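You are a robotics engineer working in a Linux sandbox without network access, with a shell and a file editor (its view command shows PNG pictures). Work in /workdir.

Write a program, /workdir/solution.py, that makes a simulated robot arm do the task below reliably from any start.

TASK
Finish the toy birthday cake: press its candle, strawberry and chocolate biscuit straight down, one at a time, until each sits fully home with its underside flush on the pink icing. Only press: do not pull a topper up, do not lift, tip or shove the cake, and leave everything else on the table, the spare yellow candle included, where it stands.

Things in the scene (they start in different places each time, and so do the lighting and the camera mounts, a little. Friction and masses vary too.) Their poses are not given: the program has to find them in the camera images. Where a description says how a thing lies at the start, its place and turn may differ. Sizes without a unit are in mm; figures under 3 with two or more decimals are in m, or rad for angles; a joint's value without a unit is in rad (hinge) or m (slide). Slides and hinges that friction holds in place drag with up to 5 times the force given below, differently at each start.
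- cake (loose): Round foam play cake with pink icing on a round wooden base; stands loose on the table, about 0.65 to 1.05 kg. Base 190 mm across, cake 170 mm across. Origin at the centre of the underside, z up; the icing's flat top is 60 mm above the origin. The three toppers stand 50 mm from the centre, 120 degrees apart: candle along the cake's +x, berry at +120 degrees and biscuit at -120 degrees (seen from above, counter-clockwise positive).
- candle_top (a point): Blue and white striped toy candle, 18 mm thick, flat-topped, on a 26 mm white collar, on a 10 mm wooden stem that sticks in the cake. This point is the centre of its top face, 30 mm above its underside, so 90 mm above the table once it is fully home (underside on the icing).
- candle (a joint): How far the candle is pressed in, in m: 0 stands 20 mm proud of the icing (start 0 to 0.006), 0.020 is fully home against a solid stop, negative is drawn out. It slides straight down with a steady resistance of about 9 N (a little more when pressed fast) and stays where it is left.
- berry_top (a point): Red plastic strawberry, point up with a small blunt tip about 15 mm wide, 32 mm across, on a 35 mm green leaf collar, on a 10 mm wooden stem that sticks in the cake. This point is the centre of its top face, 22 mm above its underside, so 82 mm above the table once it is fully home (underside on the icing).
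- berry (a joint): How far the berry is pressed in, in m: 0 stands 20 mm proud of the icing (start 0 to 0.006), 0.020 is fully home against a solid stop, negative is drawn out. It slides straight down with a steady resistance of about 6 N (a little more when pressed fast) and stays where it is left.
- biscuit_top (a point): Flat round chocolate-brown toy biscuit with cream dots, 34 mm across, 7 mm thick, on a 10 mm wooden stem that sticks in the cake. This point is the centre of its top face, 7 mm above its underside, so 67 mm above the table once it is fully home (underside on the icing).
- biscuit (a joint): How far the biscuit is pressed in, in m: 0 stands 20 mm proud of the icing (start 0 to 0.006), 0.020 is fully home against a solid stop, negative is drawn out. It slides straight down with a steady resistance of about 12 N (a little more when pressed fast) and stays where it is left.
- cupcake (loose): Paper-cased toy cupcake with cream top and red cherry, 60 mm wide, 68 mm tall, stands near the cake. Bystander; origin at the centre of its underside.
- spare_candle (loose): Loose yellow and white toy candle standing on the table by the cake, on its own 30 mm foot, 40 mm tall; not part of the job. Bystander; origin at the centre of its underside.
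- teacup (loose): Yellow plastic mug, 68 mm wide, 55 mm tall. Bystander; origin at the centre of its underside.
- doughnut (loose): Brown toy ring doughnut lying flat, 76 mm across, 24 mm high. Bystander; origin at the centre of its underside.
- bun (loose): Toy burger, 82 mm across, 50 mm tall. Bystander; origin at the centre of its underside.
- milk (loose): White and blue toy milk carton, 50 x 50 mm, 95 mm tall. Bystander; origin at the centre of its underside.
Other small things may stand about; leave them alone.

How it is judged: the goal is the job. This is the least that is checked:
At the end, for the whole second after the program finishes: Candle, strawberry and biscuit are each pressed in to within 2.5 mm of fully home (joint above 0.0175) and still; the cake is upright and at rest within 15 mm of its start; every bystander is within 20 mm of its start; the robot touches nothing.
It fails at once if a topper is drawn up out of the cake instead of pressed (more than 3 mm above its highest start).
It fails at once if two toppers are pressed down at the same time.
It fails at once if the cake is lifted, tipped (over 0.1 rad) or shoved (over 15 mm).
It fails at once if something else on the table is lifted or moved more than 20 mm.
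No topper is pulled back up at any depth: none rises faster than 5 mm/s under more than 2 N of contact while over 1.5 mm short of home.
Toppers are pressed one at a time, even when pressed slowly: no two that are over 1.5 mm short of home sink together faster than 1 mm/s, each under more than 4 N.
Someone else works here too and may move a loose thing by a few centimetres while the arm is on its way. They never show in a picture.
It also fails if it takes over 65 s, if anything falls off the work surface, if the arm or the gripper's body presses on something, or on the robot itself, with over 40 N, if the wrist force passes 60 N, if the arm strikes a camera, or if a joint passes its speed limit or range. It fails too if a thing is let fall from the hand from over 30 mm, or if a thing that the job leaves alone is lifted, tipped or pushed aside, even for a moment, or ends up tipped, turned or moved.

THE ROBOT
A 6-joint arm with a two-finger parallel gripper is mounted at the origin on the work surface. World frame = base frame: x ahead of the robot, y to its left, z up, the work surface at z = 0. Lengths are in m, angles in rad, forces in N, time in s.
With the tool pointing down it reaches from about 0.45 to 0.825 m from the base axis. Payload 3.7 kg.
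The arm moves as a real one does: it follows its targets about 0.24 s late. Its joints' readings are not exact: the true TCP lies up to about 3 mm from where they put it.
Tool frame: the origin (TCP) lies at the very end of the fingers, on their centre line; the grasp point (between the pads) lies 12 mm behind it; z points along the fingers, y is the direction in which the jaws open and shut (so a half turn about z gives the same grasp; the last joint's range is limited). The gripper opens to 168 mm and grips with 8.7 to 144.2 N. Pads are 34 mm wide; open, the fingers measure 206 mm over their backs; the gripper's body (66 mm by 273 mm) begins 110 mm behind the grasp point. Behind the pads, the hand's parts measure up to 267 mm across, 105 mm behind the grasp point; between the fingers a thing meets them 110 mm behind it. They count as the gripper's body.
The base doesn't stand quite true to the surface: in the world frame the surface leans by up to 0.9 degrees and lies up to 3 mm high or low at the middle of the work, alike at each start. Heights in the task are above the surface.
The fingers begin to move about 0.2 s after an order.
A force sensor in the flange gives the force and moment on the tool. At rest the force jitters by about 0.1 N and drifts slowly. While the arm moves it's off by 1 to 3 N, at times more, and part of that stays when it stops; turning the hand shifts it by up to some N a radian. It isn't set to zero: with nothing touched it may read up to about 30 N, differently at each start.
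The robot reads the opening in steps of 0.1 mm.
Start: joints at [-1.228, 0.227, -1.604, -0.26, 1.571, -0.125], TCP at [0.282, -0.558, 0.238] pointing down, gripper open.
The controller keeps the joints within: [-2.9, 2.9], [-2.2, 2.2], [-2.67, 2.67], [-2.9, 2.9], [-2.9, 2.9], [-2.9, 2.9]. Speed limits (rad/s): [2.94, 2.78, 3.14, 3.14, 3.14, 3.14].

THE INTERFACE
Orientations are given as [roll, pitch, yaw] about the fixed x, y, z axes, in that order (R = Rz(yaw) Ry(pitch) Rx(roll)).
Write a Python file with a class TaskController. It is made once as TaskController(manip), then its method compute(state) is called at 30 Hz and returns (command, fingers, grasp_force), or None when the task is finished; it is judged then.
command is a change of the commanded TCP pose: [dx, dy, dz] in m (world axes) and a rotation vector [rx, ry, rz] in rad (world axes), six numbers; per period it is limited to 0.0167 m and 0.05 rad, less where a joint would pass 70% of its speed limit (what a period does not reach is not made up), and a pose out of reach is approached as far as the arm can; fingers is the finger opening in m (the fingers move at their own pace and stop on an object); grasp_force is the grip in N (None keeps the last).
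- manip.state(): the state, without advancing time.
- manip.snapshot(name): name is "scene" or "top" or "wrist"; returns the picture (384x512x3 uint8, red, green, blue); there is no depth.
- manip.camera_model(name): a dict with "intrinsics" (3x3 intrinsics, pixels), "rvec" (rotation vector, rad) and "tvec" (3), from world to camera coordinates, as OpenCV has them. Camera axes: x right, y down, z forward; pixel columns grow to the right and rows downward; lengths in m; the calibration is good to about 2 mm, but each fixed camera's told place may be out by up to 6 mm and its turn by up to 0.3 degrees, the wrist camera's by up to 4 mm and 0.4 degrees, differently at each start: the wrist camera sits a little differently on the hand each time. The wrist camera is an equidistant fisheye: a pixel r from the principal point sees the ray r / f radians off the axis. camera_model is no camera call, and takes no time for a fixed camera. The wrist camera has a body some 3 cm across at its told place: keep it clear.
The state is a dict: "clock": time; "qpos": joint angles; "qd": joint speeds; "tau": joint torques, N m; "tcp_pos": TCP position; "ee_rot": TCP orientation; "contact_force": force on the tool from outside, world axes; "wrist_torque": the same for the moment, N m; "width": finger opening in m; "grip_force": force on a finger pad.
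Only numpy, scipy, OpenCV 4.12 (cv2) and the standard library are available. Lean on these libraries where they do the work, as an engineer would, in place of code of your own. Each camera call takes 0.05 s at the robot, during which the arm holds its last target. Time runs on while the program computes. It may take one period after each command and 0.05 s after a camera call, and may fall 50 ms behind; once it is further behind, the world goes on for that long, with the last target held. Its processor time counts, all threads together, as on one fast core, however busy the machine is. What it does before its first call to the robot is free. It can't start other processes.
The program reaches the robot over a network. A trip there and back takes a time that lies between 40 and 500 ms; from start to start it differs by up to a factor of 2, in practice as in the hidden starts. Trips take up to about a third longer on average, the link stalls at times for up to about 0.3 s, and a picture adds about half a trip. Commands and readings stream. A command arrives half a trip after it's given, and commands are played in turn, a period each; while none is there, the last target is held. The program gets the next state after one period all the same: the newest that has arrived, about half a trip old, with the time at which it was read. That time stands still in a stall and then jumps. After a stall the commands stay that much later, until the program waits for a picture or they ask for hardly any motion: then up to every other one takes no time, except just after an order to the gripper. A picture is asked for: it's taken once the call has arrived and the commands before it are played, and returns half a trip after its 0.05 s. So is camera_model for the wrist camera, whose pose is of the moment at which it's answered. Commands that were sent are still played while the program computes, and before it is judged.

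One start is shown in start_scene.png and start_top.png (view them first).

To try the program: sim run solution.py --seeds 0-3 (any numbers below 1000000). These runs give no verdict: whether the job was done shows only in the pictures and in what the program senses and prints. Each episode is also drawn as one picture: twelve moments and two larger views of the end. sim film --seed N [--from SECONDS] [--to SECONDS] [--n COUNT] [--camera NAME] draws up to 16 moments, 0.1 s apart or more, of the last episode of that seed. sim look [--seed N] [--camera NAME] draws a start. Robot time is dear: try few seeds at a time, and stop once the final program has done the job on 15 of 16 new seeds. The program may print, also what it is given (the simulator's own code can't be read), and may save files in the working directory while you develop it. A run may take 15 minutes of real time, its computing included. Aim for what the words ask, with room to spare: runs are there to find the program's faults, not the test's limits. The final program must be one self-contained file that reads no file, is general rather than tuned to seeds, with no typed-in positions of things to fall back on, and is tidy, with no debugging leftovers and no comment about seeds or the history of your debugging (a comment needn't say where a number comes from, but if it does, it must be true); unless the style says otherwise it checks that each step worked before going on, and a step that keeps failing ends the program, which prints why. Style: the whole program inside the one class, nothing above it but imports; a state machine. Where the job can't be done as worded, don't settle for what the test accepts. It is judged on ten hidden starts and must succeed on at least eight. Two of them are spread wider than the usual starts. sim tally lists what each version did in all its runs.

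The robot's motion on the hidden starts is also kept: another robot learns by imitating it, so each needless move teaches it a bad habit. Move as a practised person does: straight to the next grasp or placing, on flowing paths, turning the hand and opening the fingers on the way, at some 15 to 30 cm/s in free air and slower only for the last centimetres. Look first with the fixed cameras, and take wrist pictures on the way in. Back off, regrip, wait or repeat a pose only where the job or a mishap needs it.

View /workdir/start_scene.png

View /workdir/start_top.png

```bash
cd /workdir; ls -la; sim --help; sim run --help; sim look --help; sim film --help; nproc; python3 -V
```

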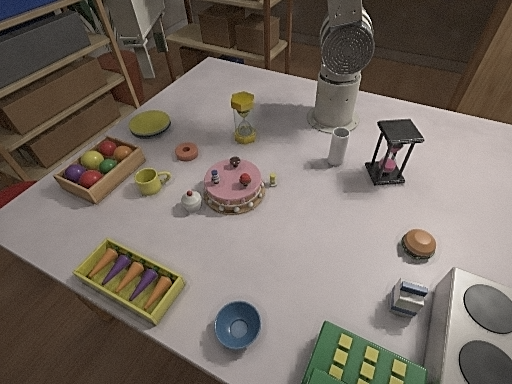

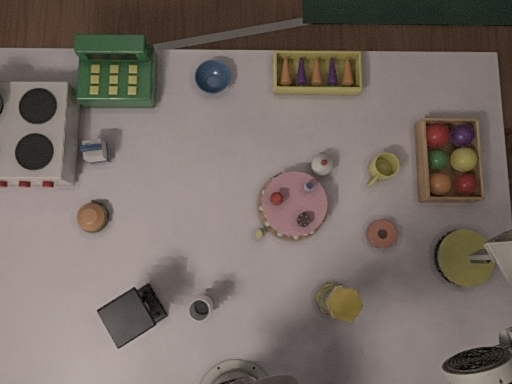

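```text
total 584
drwxr-xr-x  3 agent agent   4096 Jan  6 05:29 .
drwxr-xr-x 23 root  root    4096 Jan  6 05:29 ..
drwxr-xr-x  2 agent agent   4096 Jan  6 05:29 pics
-rw-r--r--  1 agent agent 324585 Jan  1  1970 start_scene.png
-rw-r--r--  1 agent agent 256378 Jan  1  1970 start_top.png
usage: sim [-h] {run,look,film,tally} ...

positional arguments:
  {run,look,film,tally}

options:
  -h, --help            show this help message and exit
usage: sim run [-h] [--seeds SEEDS] [--film] program

positional arguments:
  program

options:
  -h, --help     show this help message and exit
  --seeds SEEDS
  --film
usage: sim look [-h] [--seed SEED] [--camera CAMERA]

options:
  -h, --help       show this help message and exit
  --seed SEED
  --camera CAMERA
usage: sim film [-h] [--seed SEED] [--from START] [--to STOP] [--n N]
                [--camera CAMERA]

options:
  -h, --help       show this help message and exit
  --seed SEED
  --from START
  --to STOP
  --n N
  --camera CAMERA
4
Python 3.13.15
```

```bash
cd /workdir; ls pics; sim look --seed 0; sim look --seed 0 --camera wrist; sim look --seed 1 --camera top; ls pics
mkdir -p data
cat > probe.py <<'E'
import numpy as np, cv2, pickle, time, os
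class TaskController:
    def __init__(s, m):
        s.m=m
    def compute(s, st):
        d={'st':st}
        print(st)
        for n in ['top','scene','wrist']:
            d[n]=s.m.snapshot(n); d[n+'_m']=s.m.camera_model(n); print(n,d[n+'_m'], s.m.state()['clock'])
        pickle.dump(d,open('data/p_%d.pkl'%(time.time()*1000),'wb'))
        return None
E
sim run probe.py --seeds 0-5; ls data pics
```

```text
picture: /workdir/pics/look_1.png
picture: /workdir/pics/look_2.png
picture: /workdir/pics/look_3.png
look_1.png
look_2.png
look_3.png
seed 0: ran (2.57 s)
  peaks (forces smoothed over 0.04 s; joint_speed as a share of its limit): {'wrist_N': 0.04, 'joint_speed': 0.0}
  printed:
    {'clock': 0.0, 'qpos': array([-1.2281097 ,  0.22661502, -1.60493203, -0.25952098,  1.57080807,
           -0.12513787]), 'qd': array([ 0.00171153, -0.00106651, -0.00353844, -0.00120745, -0.0027461 ,
           -0.00015143]), 'tau': array([-3.74641094e-01, -4.97911456e+01,  3.36858125e+01, -8.80414280e+00,
           -3.88046242e-02,  4.46042043e-03]), 'tcp_pos': array([ 0.28169273, -0.55743953,  0.2379746 ]), 'ee_rot': array([-3.14142752e+00,  1.21866024e-03, -1.10297174e+00]), 'contact_force': array([  8.28589987,  15.8628704 , -26.56631188]), 'wrist_torque': array([ 0.49344492, -0.03479969,  0.13363418]), 'grip_force': 0.0, 'width': 0.167962}
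    top {'intrinsics': array([[448.47307563,   0.        , 243.29791096],
           [  0.        , 448.47307563, 189.59636137],
           [  0.        ,   0.        ,   1.        ]]), 'rvec': array([ 2.10991346, -2.12662628,  0.19766384]), 'tvec': array([-0.02679132,  0.55598742,  1.12637699])} 0.2417
    scene {'intrinsics': array([[306.27385029,   0.        , 264.4430999 ],
           [  0.        , 306.27385029, 191.73343809],
           [  0.        ,   0.        ,   1.        ]]), 'rvec': array([ 1.3787724 ,  2.28255512, -0.79781013]), 'tvec': array([ 0.25988667, -0.30889569,  1.21278373])} 0.6167
    wrist {'intrinsics': array([[308.27724523,   0.        , 260.16986752],
           [  0.        , 308.27724523, 192.35953744],
           [  0.        ,   0.        ,   1.        ]]), 'rvec': array([-0.70741992,  2.9690257 ,  0.40422393]), 'tvec': array([-0.00596712,  0.56669913,  0.63316136])} 1.1667
seed 1: ran (2.66 s)
  peaks (forces smoothed over 0.04 s; joint_speed as a share of its limit): {'wrist_N': 0.04, 'joint_speed': 0.0}
  printed:
    {'clock': 0.0, 'qpos': array([-1.228092  ,  0.22663124, -1.60495672, -0.2595386 ,  1.57081307,
           -0.12509105]), 'qd': array([-0.00077394,  0.00068557, -0.00300833,  0.00013883,  0.00417018,
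            0.00298466]), 'tau': array([-3.72180373e-01, -4.98060255e+01,  3.36914287e+01, -8.80245763e+00,
           -2.62653391e-02,  1.04885132e-02]), 'tcp_pos': array([ 0.28170224, -0.55742888,  0.23795516]), 'ee_rot': array([-3.14141971e+00,  1.24115021e-03, -1.10300085e+00]), 'contact_force': array([  2.3449412 , -15.16719098,  -6.85168759]), 'wrist_torque': array([ 0.03935673,  0.01112361, -0.0038583 ]), 'grip_force': 0.0, 'width': 0.167962}
    top {'intrinsics': array([[448.47307563,   0.        , 243.29791096],
           [  0.        , 448.47307563, 189.59636137],
           [  0.        ,   0.        ,   1.        ]]), 'rvec': array([ 2.08913637, -2.13358345,  0.20034103]), 'tvec': array([-0.00452726,  0.55223984,  1.14588879])} 0.2583
    scene {'intrinsics': array([[306.27385029,   0.        , 264.4430999 ],
           [  0.        , 306.27385029, 191.73343809],
           [  0.        ,   0.        ,   1.        ]]), 'rvec': array([ 1.42895868,  2.22488293, -0.79487609]), 'tvec': array([ 0.22578045, -0.32266198,  1.19153989])} 0.6333
    wrist {'intrinsics': array([[308.27724523,   0.        , 260.16986752],
           [  0.        , 308.27724523, 192.35953744],
           [  0.        ,   0.        ,   1.        ]]), 'rvec': array([-0.70741998,  2.96902552,  0.40422433]), 'tvec': array([-0.00597047,  0.56669697,  0.63316772])} 1.2417
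seed 2: ran (2.89 s)
  peaks (forces smoothed over 0.04 s; joint_speed as a share of its limit): {'wrist_N': 0.04, 'joint_speed': 0.0}
  printed:
    {'clock': 0.0, 'qpos': array([-1.22806818,  0.22663185, -1.60494533, -0.25952263,  1.57079381,
           -0.12507685]), 'qd': array([-0.00122214, -0.00155846,  0.00234648,  0.00158521,  0.00242863,
           -0.00279425]), 'tau': array([-3.74600329e-01, -4.98160280e+01,  3.36853690e+01, -8.80436902e+00,
           -3.77749807e-02, -8.25244382e-03]), 'tcp_pos': array([ 0.28170966, -0.5574237 ,  0.23795731]), 'ee_rot': array([-3.14143818e+00,  1.24870459e-03, -1.10299123e+00]), 'contact_force': array([ -0.62007524,  -5.74293046, -22.81037437]), 'wrist_torque': array([ 0.17242752, -0.32975823,  0.07903936]), 'grip_force': 0.0, 'width': 0.167962}
    top {'intrinsics': array([[448.47307563,   0.        , 243.29791096],
           [  0.        , 448.47307563, 189.59636137],
           [  0.        ,   0.        ,   1.        ]]), 'rvec': array([ 2.14419935, -2.10972555,  0.22798091]), 'tvec': array([-0.03879586,  0.55841322,  1.15107187])} 0.2833
    scene {'intrinsics': array([[306.27385029,   0.        , 264.4430999 ],
           [  0.        , 306.27385029, 191.73343809],
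           [  0.        ,   0.        ,   1.        ]]), 'rvec': array([ 1.38458606,  2.27750203, -0.83601472]), 'tvec': array([ 0.2818766 , -0.31519373,  1.21519038])} 0.7083
    wrist {'intrinsics': array([[308.27724523,   0.        , 260.16986752],
           [  0.        , 308.27724523, 192.35953744],
           [  0.        ,   0.        ,   1.        ]]), 'rvec': array([-0.70741994,  2.96902555,  0.40422469]), 'tvec': array([-0.00597634,  0.56668822,  0.63317446])} 1.4083
seed 3: ran (2.72 s)
  peaks (forces smoothed over 0.04 s; joint_speed as a share of its limit): {'wrist_N': 0.04, 'joint_speed': 0.0}
  printed:
    {'clock': 0.0, 'qpos': array([-1.22808534,  0.22662866, -1.60496301, -0.25952464,  1.57083689,
           -0.12510038]), 'qd': array([-0.00181405,  0.00184779,  0.00045421,  0.00230067, -0.00045923,
           -0.00195021]), 'tau': array([-3.84097710e-01, -4.98328332e+01,  3.36828126e+01, -8.79163837e+00,
           -3.24202730e-02, -1.70581986e-03]), 'tcp_pos': array([ 0.28171073, -0.55741819,  0.23795012]), 'ee_rot': array([-3.14139385e+00,  1.25571090e-03, -1.10298487e+00]), 'contact_force': array([7.50093897, 0.0142267 , 0.78719103]), 'wrist_torque': array([-0.00990673, -0.09697396,  0.06282243]), 'grip_force': 0.0, 'width': 0.167962}
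    top {'intrinsics': array([[448.47307563,   0.        , 243.29791096],
           [  0.        , 448.47307563, 189.59636137],
           [  0.        ,   0.        ,   1.        ]]), 'rvec': array([ 2.15105993, -2.10426829,  0.1587269 ]), 'tvec': array([-0.01629116,  0.53651837,  1.16682403])} 0.2917
    scene {'intrinsics': array([[306.27385029,   0.        , 264.4430999 ],
           [  0.        , 306.27385029, 191.73343809],
           [  0.        ,   0.        ,   1.        ]]), 'rvec': array([ 1.39926565,  2.26616857, -0.81472556]), 'tvec': array([ 0.27145551, -0.32027629,  1.21343204])} 0.675
    wrist {'intrinsics': array([[308.27724523,   0.        , 260.16986752],
           [  0.        , 308.27724523, 192.35953744],
           [  0.        ,   0.        ,   1.        ]]), 'rvec': array([-0.70742004,  2.96902564,  0.40422465]), 'tvec': array([-0.00596983,  0.56669459,  0.63316443])} 1.3083
seed 4: ran (2.92 s)
  peaks (forces smoothed over 0.04 s; joint_speed as a share of its limit): {'wrist_N': 0.04, 'joint_speed': 0.0}
  printed:
    {'clock': 0.0, 'qpos': array([-1.22808783,  0.22663199, -1.60495033, -0.25951045,  1.57081676,
           -0.12510158]), 'qd': array([-0.00047859,  0.00090309, -0.00096144, -0.00131591, -0.0014081 ,
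            0.00070353]), 'tau': array([-3.76579271e-01, -4.98248324e+01,  3.36827618e+01, -8.79986907e+00,
           -4.79230864e-02, -6.28808252e-03]), 'tcp_pos': array([ 0.28170352, -0.55742134,  0.2379517 ]), 'ee_rot': array([-3.14141322e+00,  1.26302113e-03, -1.10298615e+00]), 'contact_force': array([-18.71848612,  -1.60595467,  -5.63885135]), 'wrist_torque': array([-0.07828411,  0.50918204,  0.12263738]), 'grip_force': 0.0, 'width': 0.167962}
    top {'intrinsics': array([[448.47307563,   0.        , 243.29791096],
           [  0.        , 448.47307563, 189.59636137],
           [  0.        ,   0.        ,   1.        ]]), 'rvec': array([ 2.11562894, -2.09519942,  0.18893912]), 'tvec': array([-0.01698111,  0.55498633,  1.14864725])} 0.2833
    scene {'intrinsics': array([[306.27385029,   0.        , 264.4430999 ],
           [  0.        , 306.27385029, 191.73343809],
           [  0.        ,   0.        ,   1.        ]]), 'rvec': array([ 1.40768284,  2.22764687, -0.83481658]), 'tvec': array([ 0.22542803, -0.29739389,  1.23108324])} 0.8
    wrist {'intrinsics': array([[308.27724523,   0.        , 260.16986752],
           [  0.        , 308.27724523, 192.35953744],
           [  0.        ,   0.        ,   1.        ]]), 'rvec': array([-0.70741978,  2.96902569,  0.40422445]), 'tvec': array([-0.00596973,  0.56669958,  0.63316867])} 1.5083
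seed 5: ran (3.21 s)
  peaks (forces smoothed over 0.04 s; joint_speed as a share of its limit): {'wrist_N': 0.04, 'joint_speed': 0.0}
  printed:
    {'clock': 0.0, 'qpos': array([-1.22808401,  0.22661322, -1.60495493, -0.25955164,  1.57082013,
           -0.12512382]), 'qd': array([ 0.00089087,  0.00384522, -0.00169139, -0.00291952,  0.00135853,
           -0.00020794]), 'tau': array([-3.75456852e-01, -4.98456297e+01,  3.36713961e+01, -8.79463897e+00,
           -5.09686653e-02,  5.20437330e-03]), 'tcp_pos': array([ 0.28171082, -0.55743162,  0.23797029]), 'ee_rot': array([-3.14141676e+00,  1.20767728e-03, -1.10296009e+00]), 'contact_force': array([  3.60388909, -18.64842755,  -3.655759  ]), 'wrist_torque': array([-1.28293696, -0.15406066, -0.48393168]), 'grip_force': 0.0, 'width': 0.167962}
    top {'intrinsics': array([[448.47307563,   0.        , 243.29791096],
           [  0.        , 448.47307563, 189.59636137],
           [  0.        ,   0.        ,   1.        ]]), 'rvec': array([ 2.11110715, -2.14364655,  0.21072325]), 'tvec': array([-0.01961801,  0.54624754,  1.14172696])} 0.4917
    scene {'intrinsics': array([[306.27385029,   0.        , 264.4430999 ],
           [  0.        , 306.27385029, 191.73343809],
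           [  0.        ,   0.        ,   1.        ]]), 'rvec': array([ 1.35505559,  2.29007805, -0.80261166]), 'tvec': array([ 0.28420624, -0.30595113,  1.20258089])} 0.9667
    wrist {'intrinsics': array([[308.27724523,   0.        , 260.16986752],
           [  0.        , 308.27724523, 192.35953744],
           [  0.        ,   0.        ,   1.        ]]), 'rvec': array([-0.70741966,  2.96902586,  0.40422473]), 'tvec': array([-0.005974  ,  0.56668906,  0.63317015])} 1.7583
6 run
data:
p_1799213410091.pkl
p_1799213410172.pkl
p_1799213410784.pkl
p_1799213410867.pkl
p_1799213413698.pkl
p_1799213414034.pkl

pics:
look_1.png
look_2.png
look_3.png
```

```bash
cd /workdir; cat > mont.py <<'E'
import pickle,glob,cv2,numpy as np
from scipy.spatial.transform import Rotation as R
ds=[pickle.load(open(f,'rb')) for f in sorted(glob.glob('data/p_*'))]
for n in ['top','scene','wrist']:
    im=[d[n][...,::-1] for d in ds]
    cv2.imwrite(f'pics/m_{n}.png',np.vstack([np.hstack(im[:3]),np.hstack(im[3:6])]))
for d in ds:
  for n in ['top','scene','wrist']:
    m=d[n+'_m'];Rc=R.from_rotvec(m['rvec']).as_matrix();c=-Rc.T@m['tvec']
    print(n,c)
Rt=R.from_euler('xyz',d['st']['ee_rot']).as_matrix()
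print(Rt.T@(c-d['st']['tcp_pos']),Rt.T@Rc.T)
E
python3 mont.py
```

View /workdir/pics/m_top.png

View /workdir/pics/m_scene.png

View /workdir/pics/m_wrist.png

```text
top [ 0.33102605 -0.0368486   1.21145732]
scene [1.01394082 0.22387378 0.74539021]
wrist [ 0.31738037 -0.64113631  0.45857469]
top [ 0.31342764 -0.02644433  1.23252353]
scene [1.0169029  0.20276724 0.7068584 ]
wrist [ 0.31737732 -0.64113757  0.45858119]
top [ 0.33785923 -0.0263374   1.23885155]
scene [1.03252978 0.21469345 0.732442  ]
wrist [ 0.31737641 -0.64113456  0.45857855]
top [ 0.32483334 -0.00953219  1.23801831]
scene [1.03331126 0.23014386 0.73129393]
wrist [ 0.31736906 -0.64113443  0.45858988]
top [ 0.31446906 -0.03957391  1.2358122 ]
scene [1.03010228 0.23977845 0.73227211]
wrist [ 0.31737908 -0.6411398   0.45858139]
top [ 0.32341983 -0.01453038  1.2237239 ]
scene [1.02033459 0.21178208 0.73119474]
wrist [ 0.31737074 -0.64113316  0.45858554]
[ 0.09052204  0.00587877 -0.22072576] [[ 7.79145508e-06 -9.63908994e-01 -2.66231952e-01]
 [ 9.99999910e-01 -1.05124112e-04  4.09873912e-04]
 [-4.23068548e-04 -2.66231931e-01  9.63908906e-01]]
```

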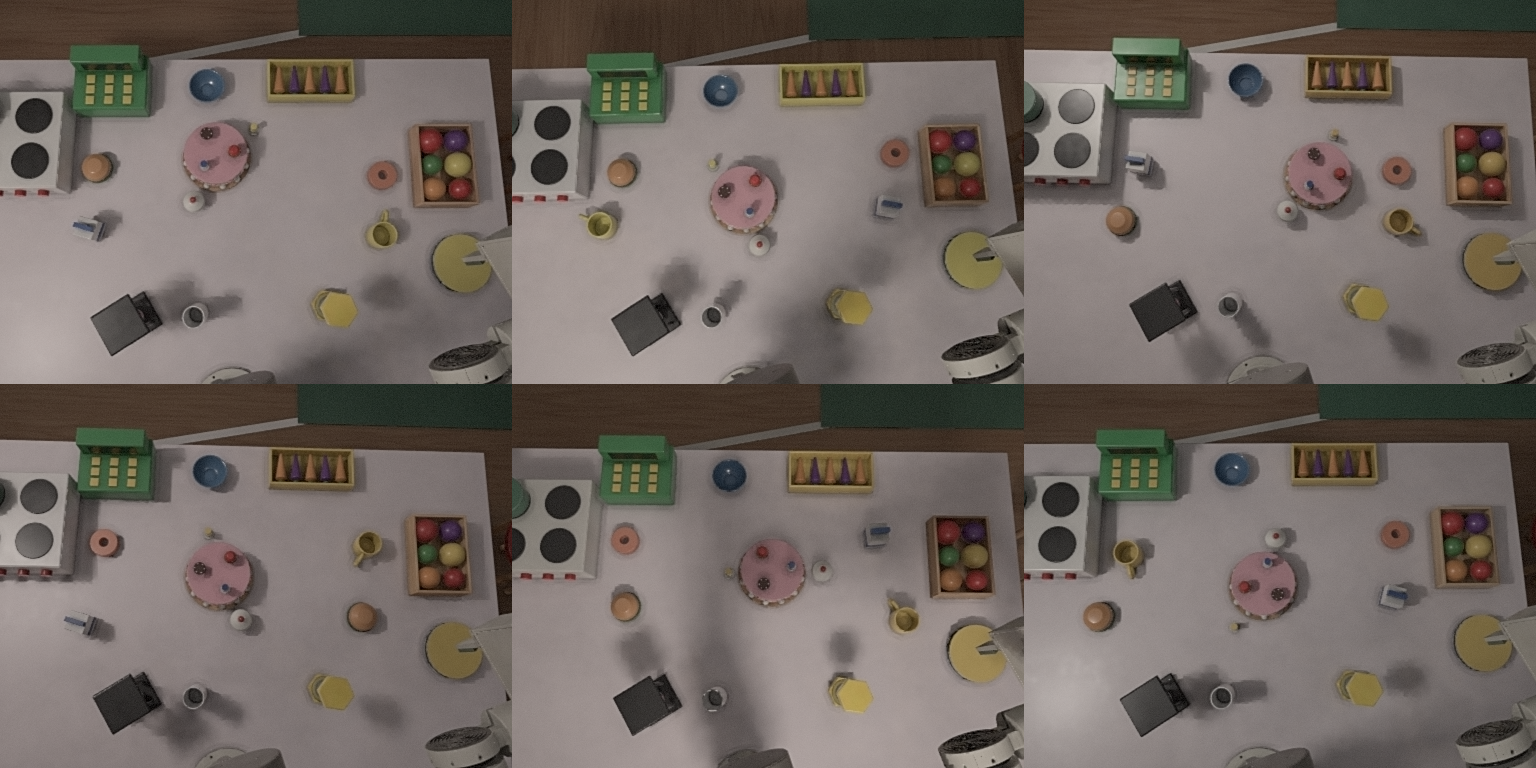

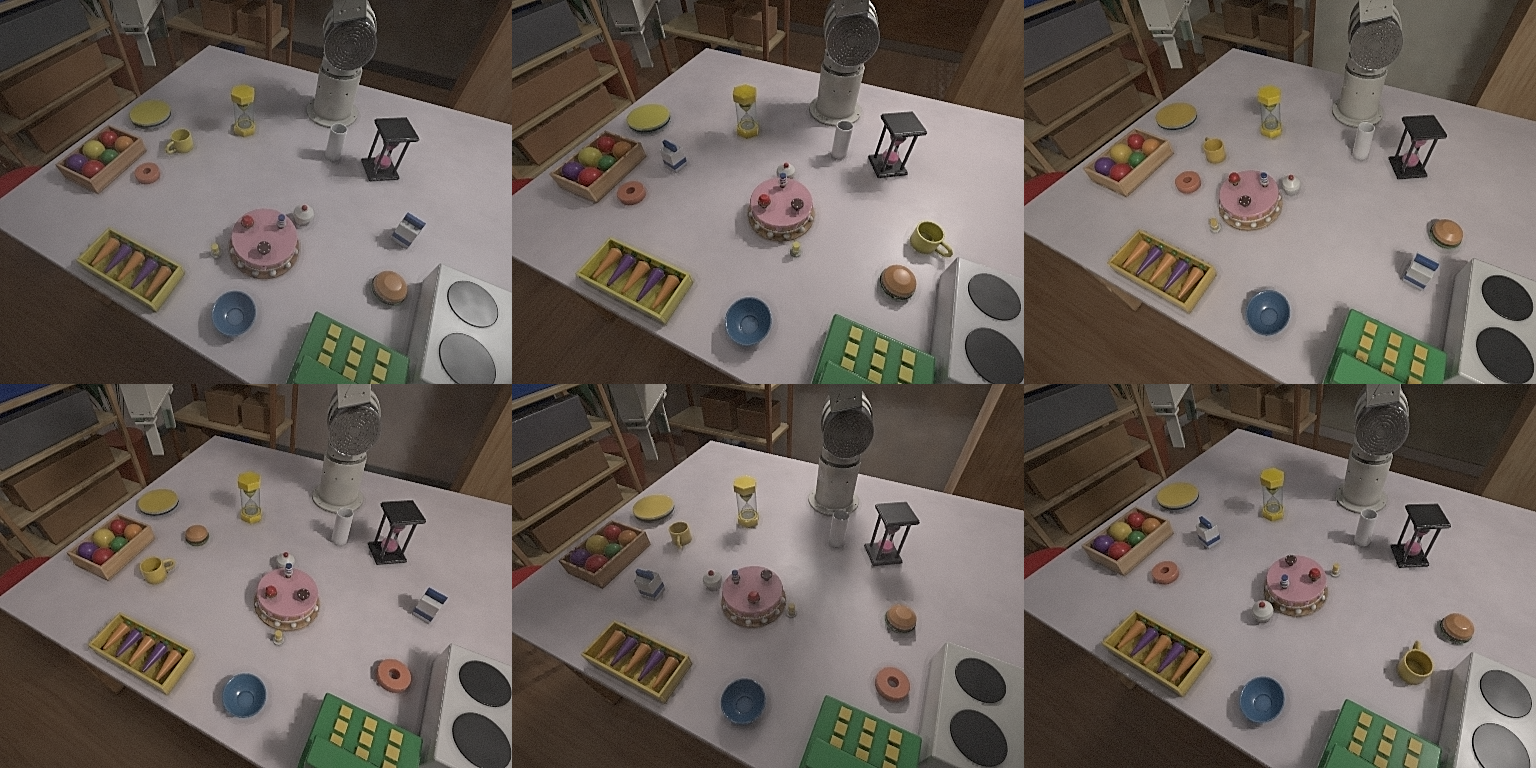

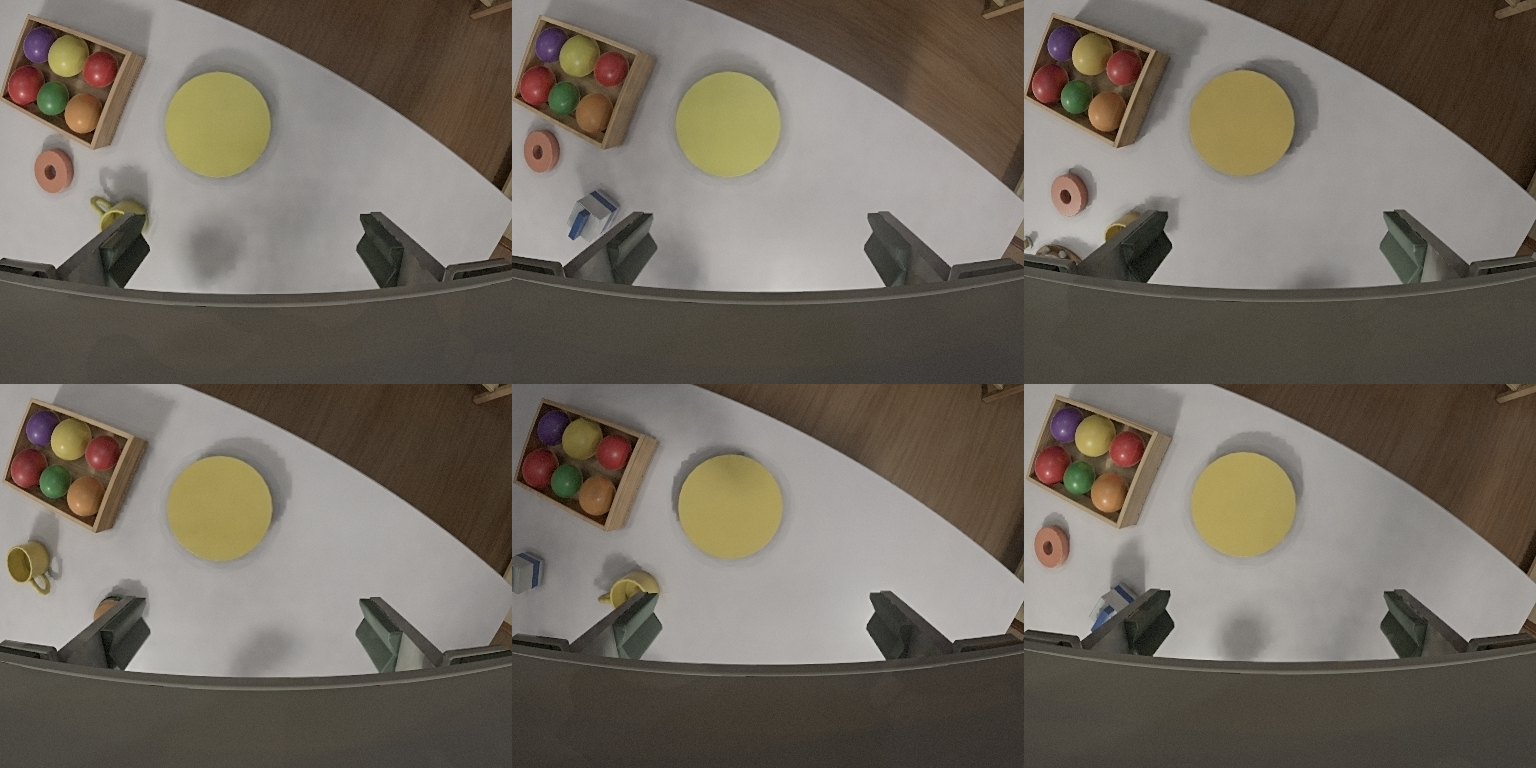

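```bash
cd /workdir; cat > z.py <<'E'
import pickle,glob,cv2,numpy as np
ds=[pickle.load(open(f,'rb')) for f in sorted(glob.glob('data/p_*'))]
rows=[]
for n in ['top','scene']:
  r=[]
  for d in ds:
    im=d[n];h=cv2.cvtColor(cv2.GaussianBlur(im,(3,3),0),cv2.COLOR_RGB2HSV)
    m=((h[...,0]>160)&(h[...,1]>55)&(h[...,1]<150)&(h[...,2]>60)).astype('u1')
    k,l,s,c=cv2.connectedComponentsWithStats(m);i=1+s[1:,4].argmax();x,y=c[i].astype(int)
    print(n,np.median(h[l==i],0),np.median(im[l==i],0),s[i],np.median(im.reshape(-1,3),0))
    r.append(cv2.resize(im[y-48:y+48,x-48:x+48,::-1],None,fx=3.3,fy=3.3,interpolation=cv2.INTER_CUBIC))
  rows.append(np.hstack(r))
cv2.imwrite('pics/z.png',np.vstack(rows))
E
python3 z.py
```

View /workdir/pics/z.png

```text
top [178.  61. 147.] [147. 111. 114.] [ 186  125   60   58 2106] [129. 117. 114.]
top [178.  59. 154.] [154. 118. 120.] [ 202  169   59   57 1989] [129. 119. 114.]
top [178.  60. 139.] [139. 106. 109.] [ 267  144   58   58 2090] [126. 117. 113.]
top [177.  62. 139.] [139. 105. 108.] [ 189  160   60   59 2248] [122. 111. 109.]
top [178.  63. 120.] [120.  91.  92.] [ 231  156   59   59 2105] [123. 113. 107.]
top [177.  59. 134.] [133. 102. 105.] [ 209  170   59   59 2114] [118. 109. 106.]
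scene [175.  58. 146.] [146. 113. 119.] [ 235  212   60   51 1658] [105.  99.  91.]
scene [176.  63. 163.] [163. 123. 129.] [ 239  180   60   49 1876] [112. 105.  95.]
scene [177.  65. 156.] [156. 117. 121.] [ 197  172   56   45 1534] [123. 113.  95.]
scene [176.  65. 159.] [159. 119. 123.] [ 258  186   59   48 1831] [107. 100.  85.]
scene [177.  58. 123.] [123.  95.  98.] [ 213  185   52   46 1157] [103.  94.  84.]
scene [176.  64. 151.] [151. 113. 119.] [ 245  173   56   47 1658] [107. 100.  90.]
```

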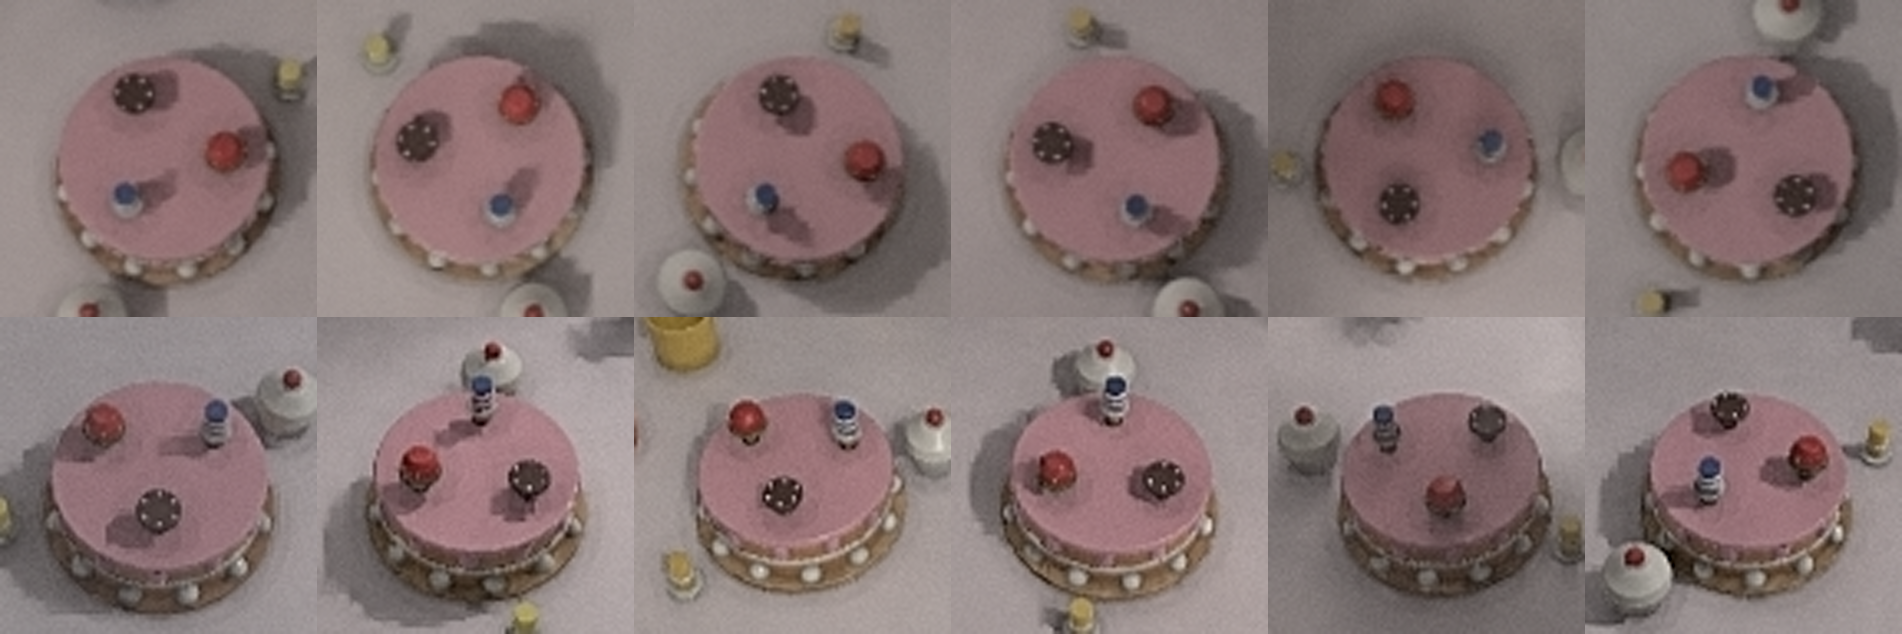

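```bash
cd /workdir; cat > explore.py <<'E'
import numpy as np, cv2, pickle, time
from scipy.spatial.transform import Rotation as R
def back(m,uv,z):
    Rc=R.from_rotvec(m['rvec']).as_matrix();c=-Rc.T@m['tvec']
    d=Rc.T@np.linalg.inv(m['intrinsics'])@[uv[0],uv[1],1]
    return c+d*(z-c[2])/d[2]
def find(im,m):
    f=cv2.GaussianBlur(im.astype('f4'),(0,0),0.8)+1
    a=np.log(f[...,0]/f[...,1]);b=np.log(f[...,2]/f[...,1]);a-=np.median(a);b-=np.median(b)
    p=((a>.1)&(a<.35)&(b>0)).astype('f4')
    k=cv2.getStructuringElement(cv2.MORPH_ELLIPSE,(63,63)).astype('f4')
    s=cv2.filter2D(p,-1,k);y,x=np.unravel_index(s.argmax(),s.shape)
    Y,X=np.mgrid[:384,:512];d=np.hypot(X-x,Y-y)<29
    cen=lambda w:(X[w&d].mean(),Y[w&d].mean())
    return back(m,(x,y),.06),back(m,cen(b-a>.3),.107),back(m,cen(a>.65),.097)
class TaskController:
    def __init__(s, m):
        s.m=m; s.g=s.run(); s.log=[]; s.pics=[]; s.ph=''
    def compute(s, st):
        s.st=st
        try: c=next(s.g)
        except StopIteration:
            pickle.dump((s.log,s.pics),open('data/e_%d.pkl'%(time.time()*1000),'wb')); return None
        s.p=s.p+c[:3]; s.log.append((s.ph,s.p.copy(),st))
        return c,0.0,40
    def go(s,p,T,dy=0):
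        p0=s.p.copy();n=int(T*30);u0=0
        for i in range(1,n+1):
            t=i/n;u=t*t*(3-2*t)
            yield np.r_[(p-p0)*(u-u0),0,0,dy*(u-u0)];u0=u
    def wait(s,T):
        for i in range(int(T*30)): yield np.zeros(6)
    def pic(s,n,tag):
        im=s.m.snapshot(n);st=s.m.state();m=s.m.camera_model(n);s.pics.append((n,tag,im,m,st));return im,m
    def run(s):
        s.p=s.st['tcp_pos'].copy()
        s.pic('wrist','start');s.pic('scene','start')
        c,ca,be=find(*s.pic('top','start'));print(c,ca,be)
        yaw=np.arctan2(c[1],c[0])
        yield from s.go(np.r_[c[:2]-.06*np.array([np.cos(yaw),np.sin(yaw)]),.2],3,yaw+1.103)
        yield from s.wait(1);s.pic('wrist','high')
        c,ca,be=find(*s.pic('top','high')) if False else (c,ca,be)
        bi=3*c-ca-be
        for n,p,h in (('candle',ca,.09),('berry',be,.082),('biscuit',bi,.067)):
            yield from s.go(np.r_[p[:2],.15],1)
            yield from s.wait(1);s.pic('wrist',n+'hover');s.pic('scene',n+'hover')
            yield from s.go(np.r_[p[:2],h+.03],.7)
            yield from s.wait(1);s.pic('wrist',n+'near');s.pic('scene',n+'near')
            f0=s.st['contact_force'].copy();s.ph=n
            while s.p[2]>h-.012 and np.linalg.norm(s.st['contact_force']-f0)<28:
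                yield np.array([0,0,-(.012 if s.p[2]>h+.008 else .004)/30,0,0,0])
            yield from s.wait(.8);s.pic('wrist',n+'down');s.pic('scene',n+'down')
            yield from s.go(np.r_[p[:2],.15],1);s.ph=''
        yield from s.wait(.5)
E
sim run explore.py --seeds 0-1; ls pics data
```

```text
seed 0: ran (47.94 s)
  peaks (forces smoothed over 0.04 s; joint_speed as a share of its limit): {'wrist_N': 44.0, 'joint_speed': 0.22}
  printed:
    [0.65696776 0.04331317 0.06      ] [0.61333807 0.06921737 0.107     ] [ 0.65171268 -0.00889671  0.097     ]
seed 1: ran (48.69 s)
  peaks (forces smoothed over 0.04 s; joint_speed as a share of its limit): {'wrist_N': 44.8, 'joint_speed': 0.21}
  printed:
    [0.53442026 0.01687156 0.06      ] [4.86515953e-01 4.66506146e-04 1.07000000e-01] [ 0.56775356 -0.01581462  0.097     ]
seed 0 drawn, picture: /workdir/pics/film_8_0.png
seed 1 drawn, picture: /workdir/pics/film_8_1.png
2 run
data:
e_1799213549033.pkl
e_1799213550318.pkl
p_1799213410091.pkl
p_1799213410172.pkl
p_1799213410784.pkl
p_1799213410867.pkl
p_1799213413698.pkl
p_1799213414034.pkl

pics:
film_8_0.png
film_8_1.png
look_1.png
look_2.png
look_3.png
m_scene.png
m_top.png
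m_wrist.png
z.png
```

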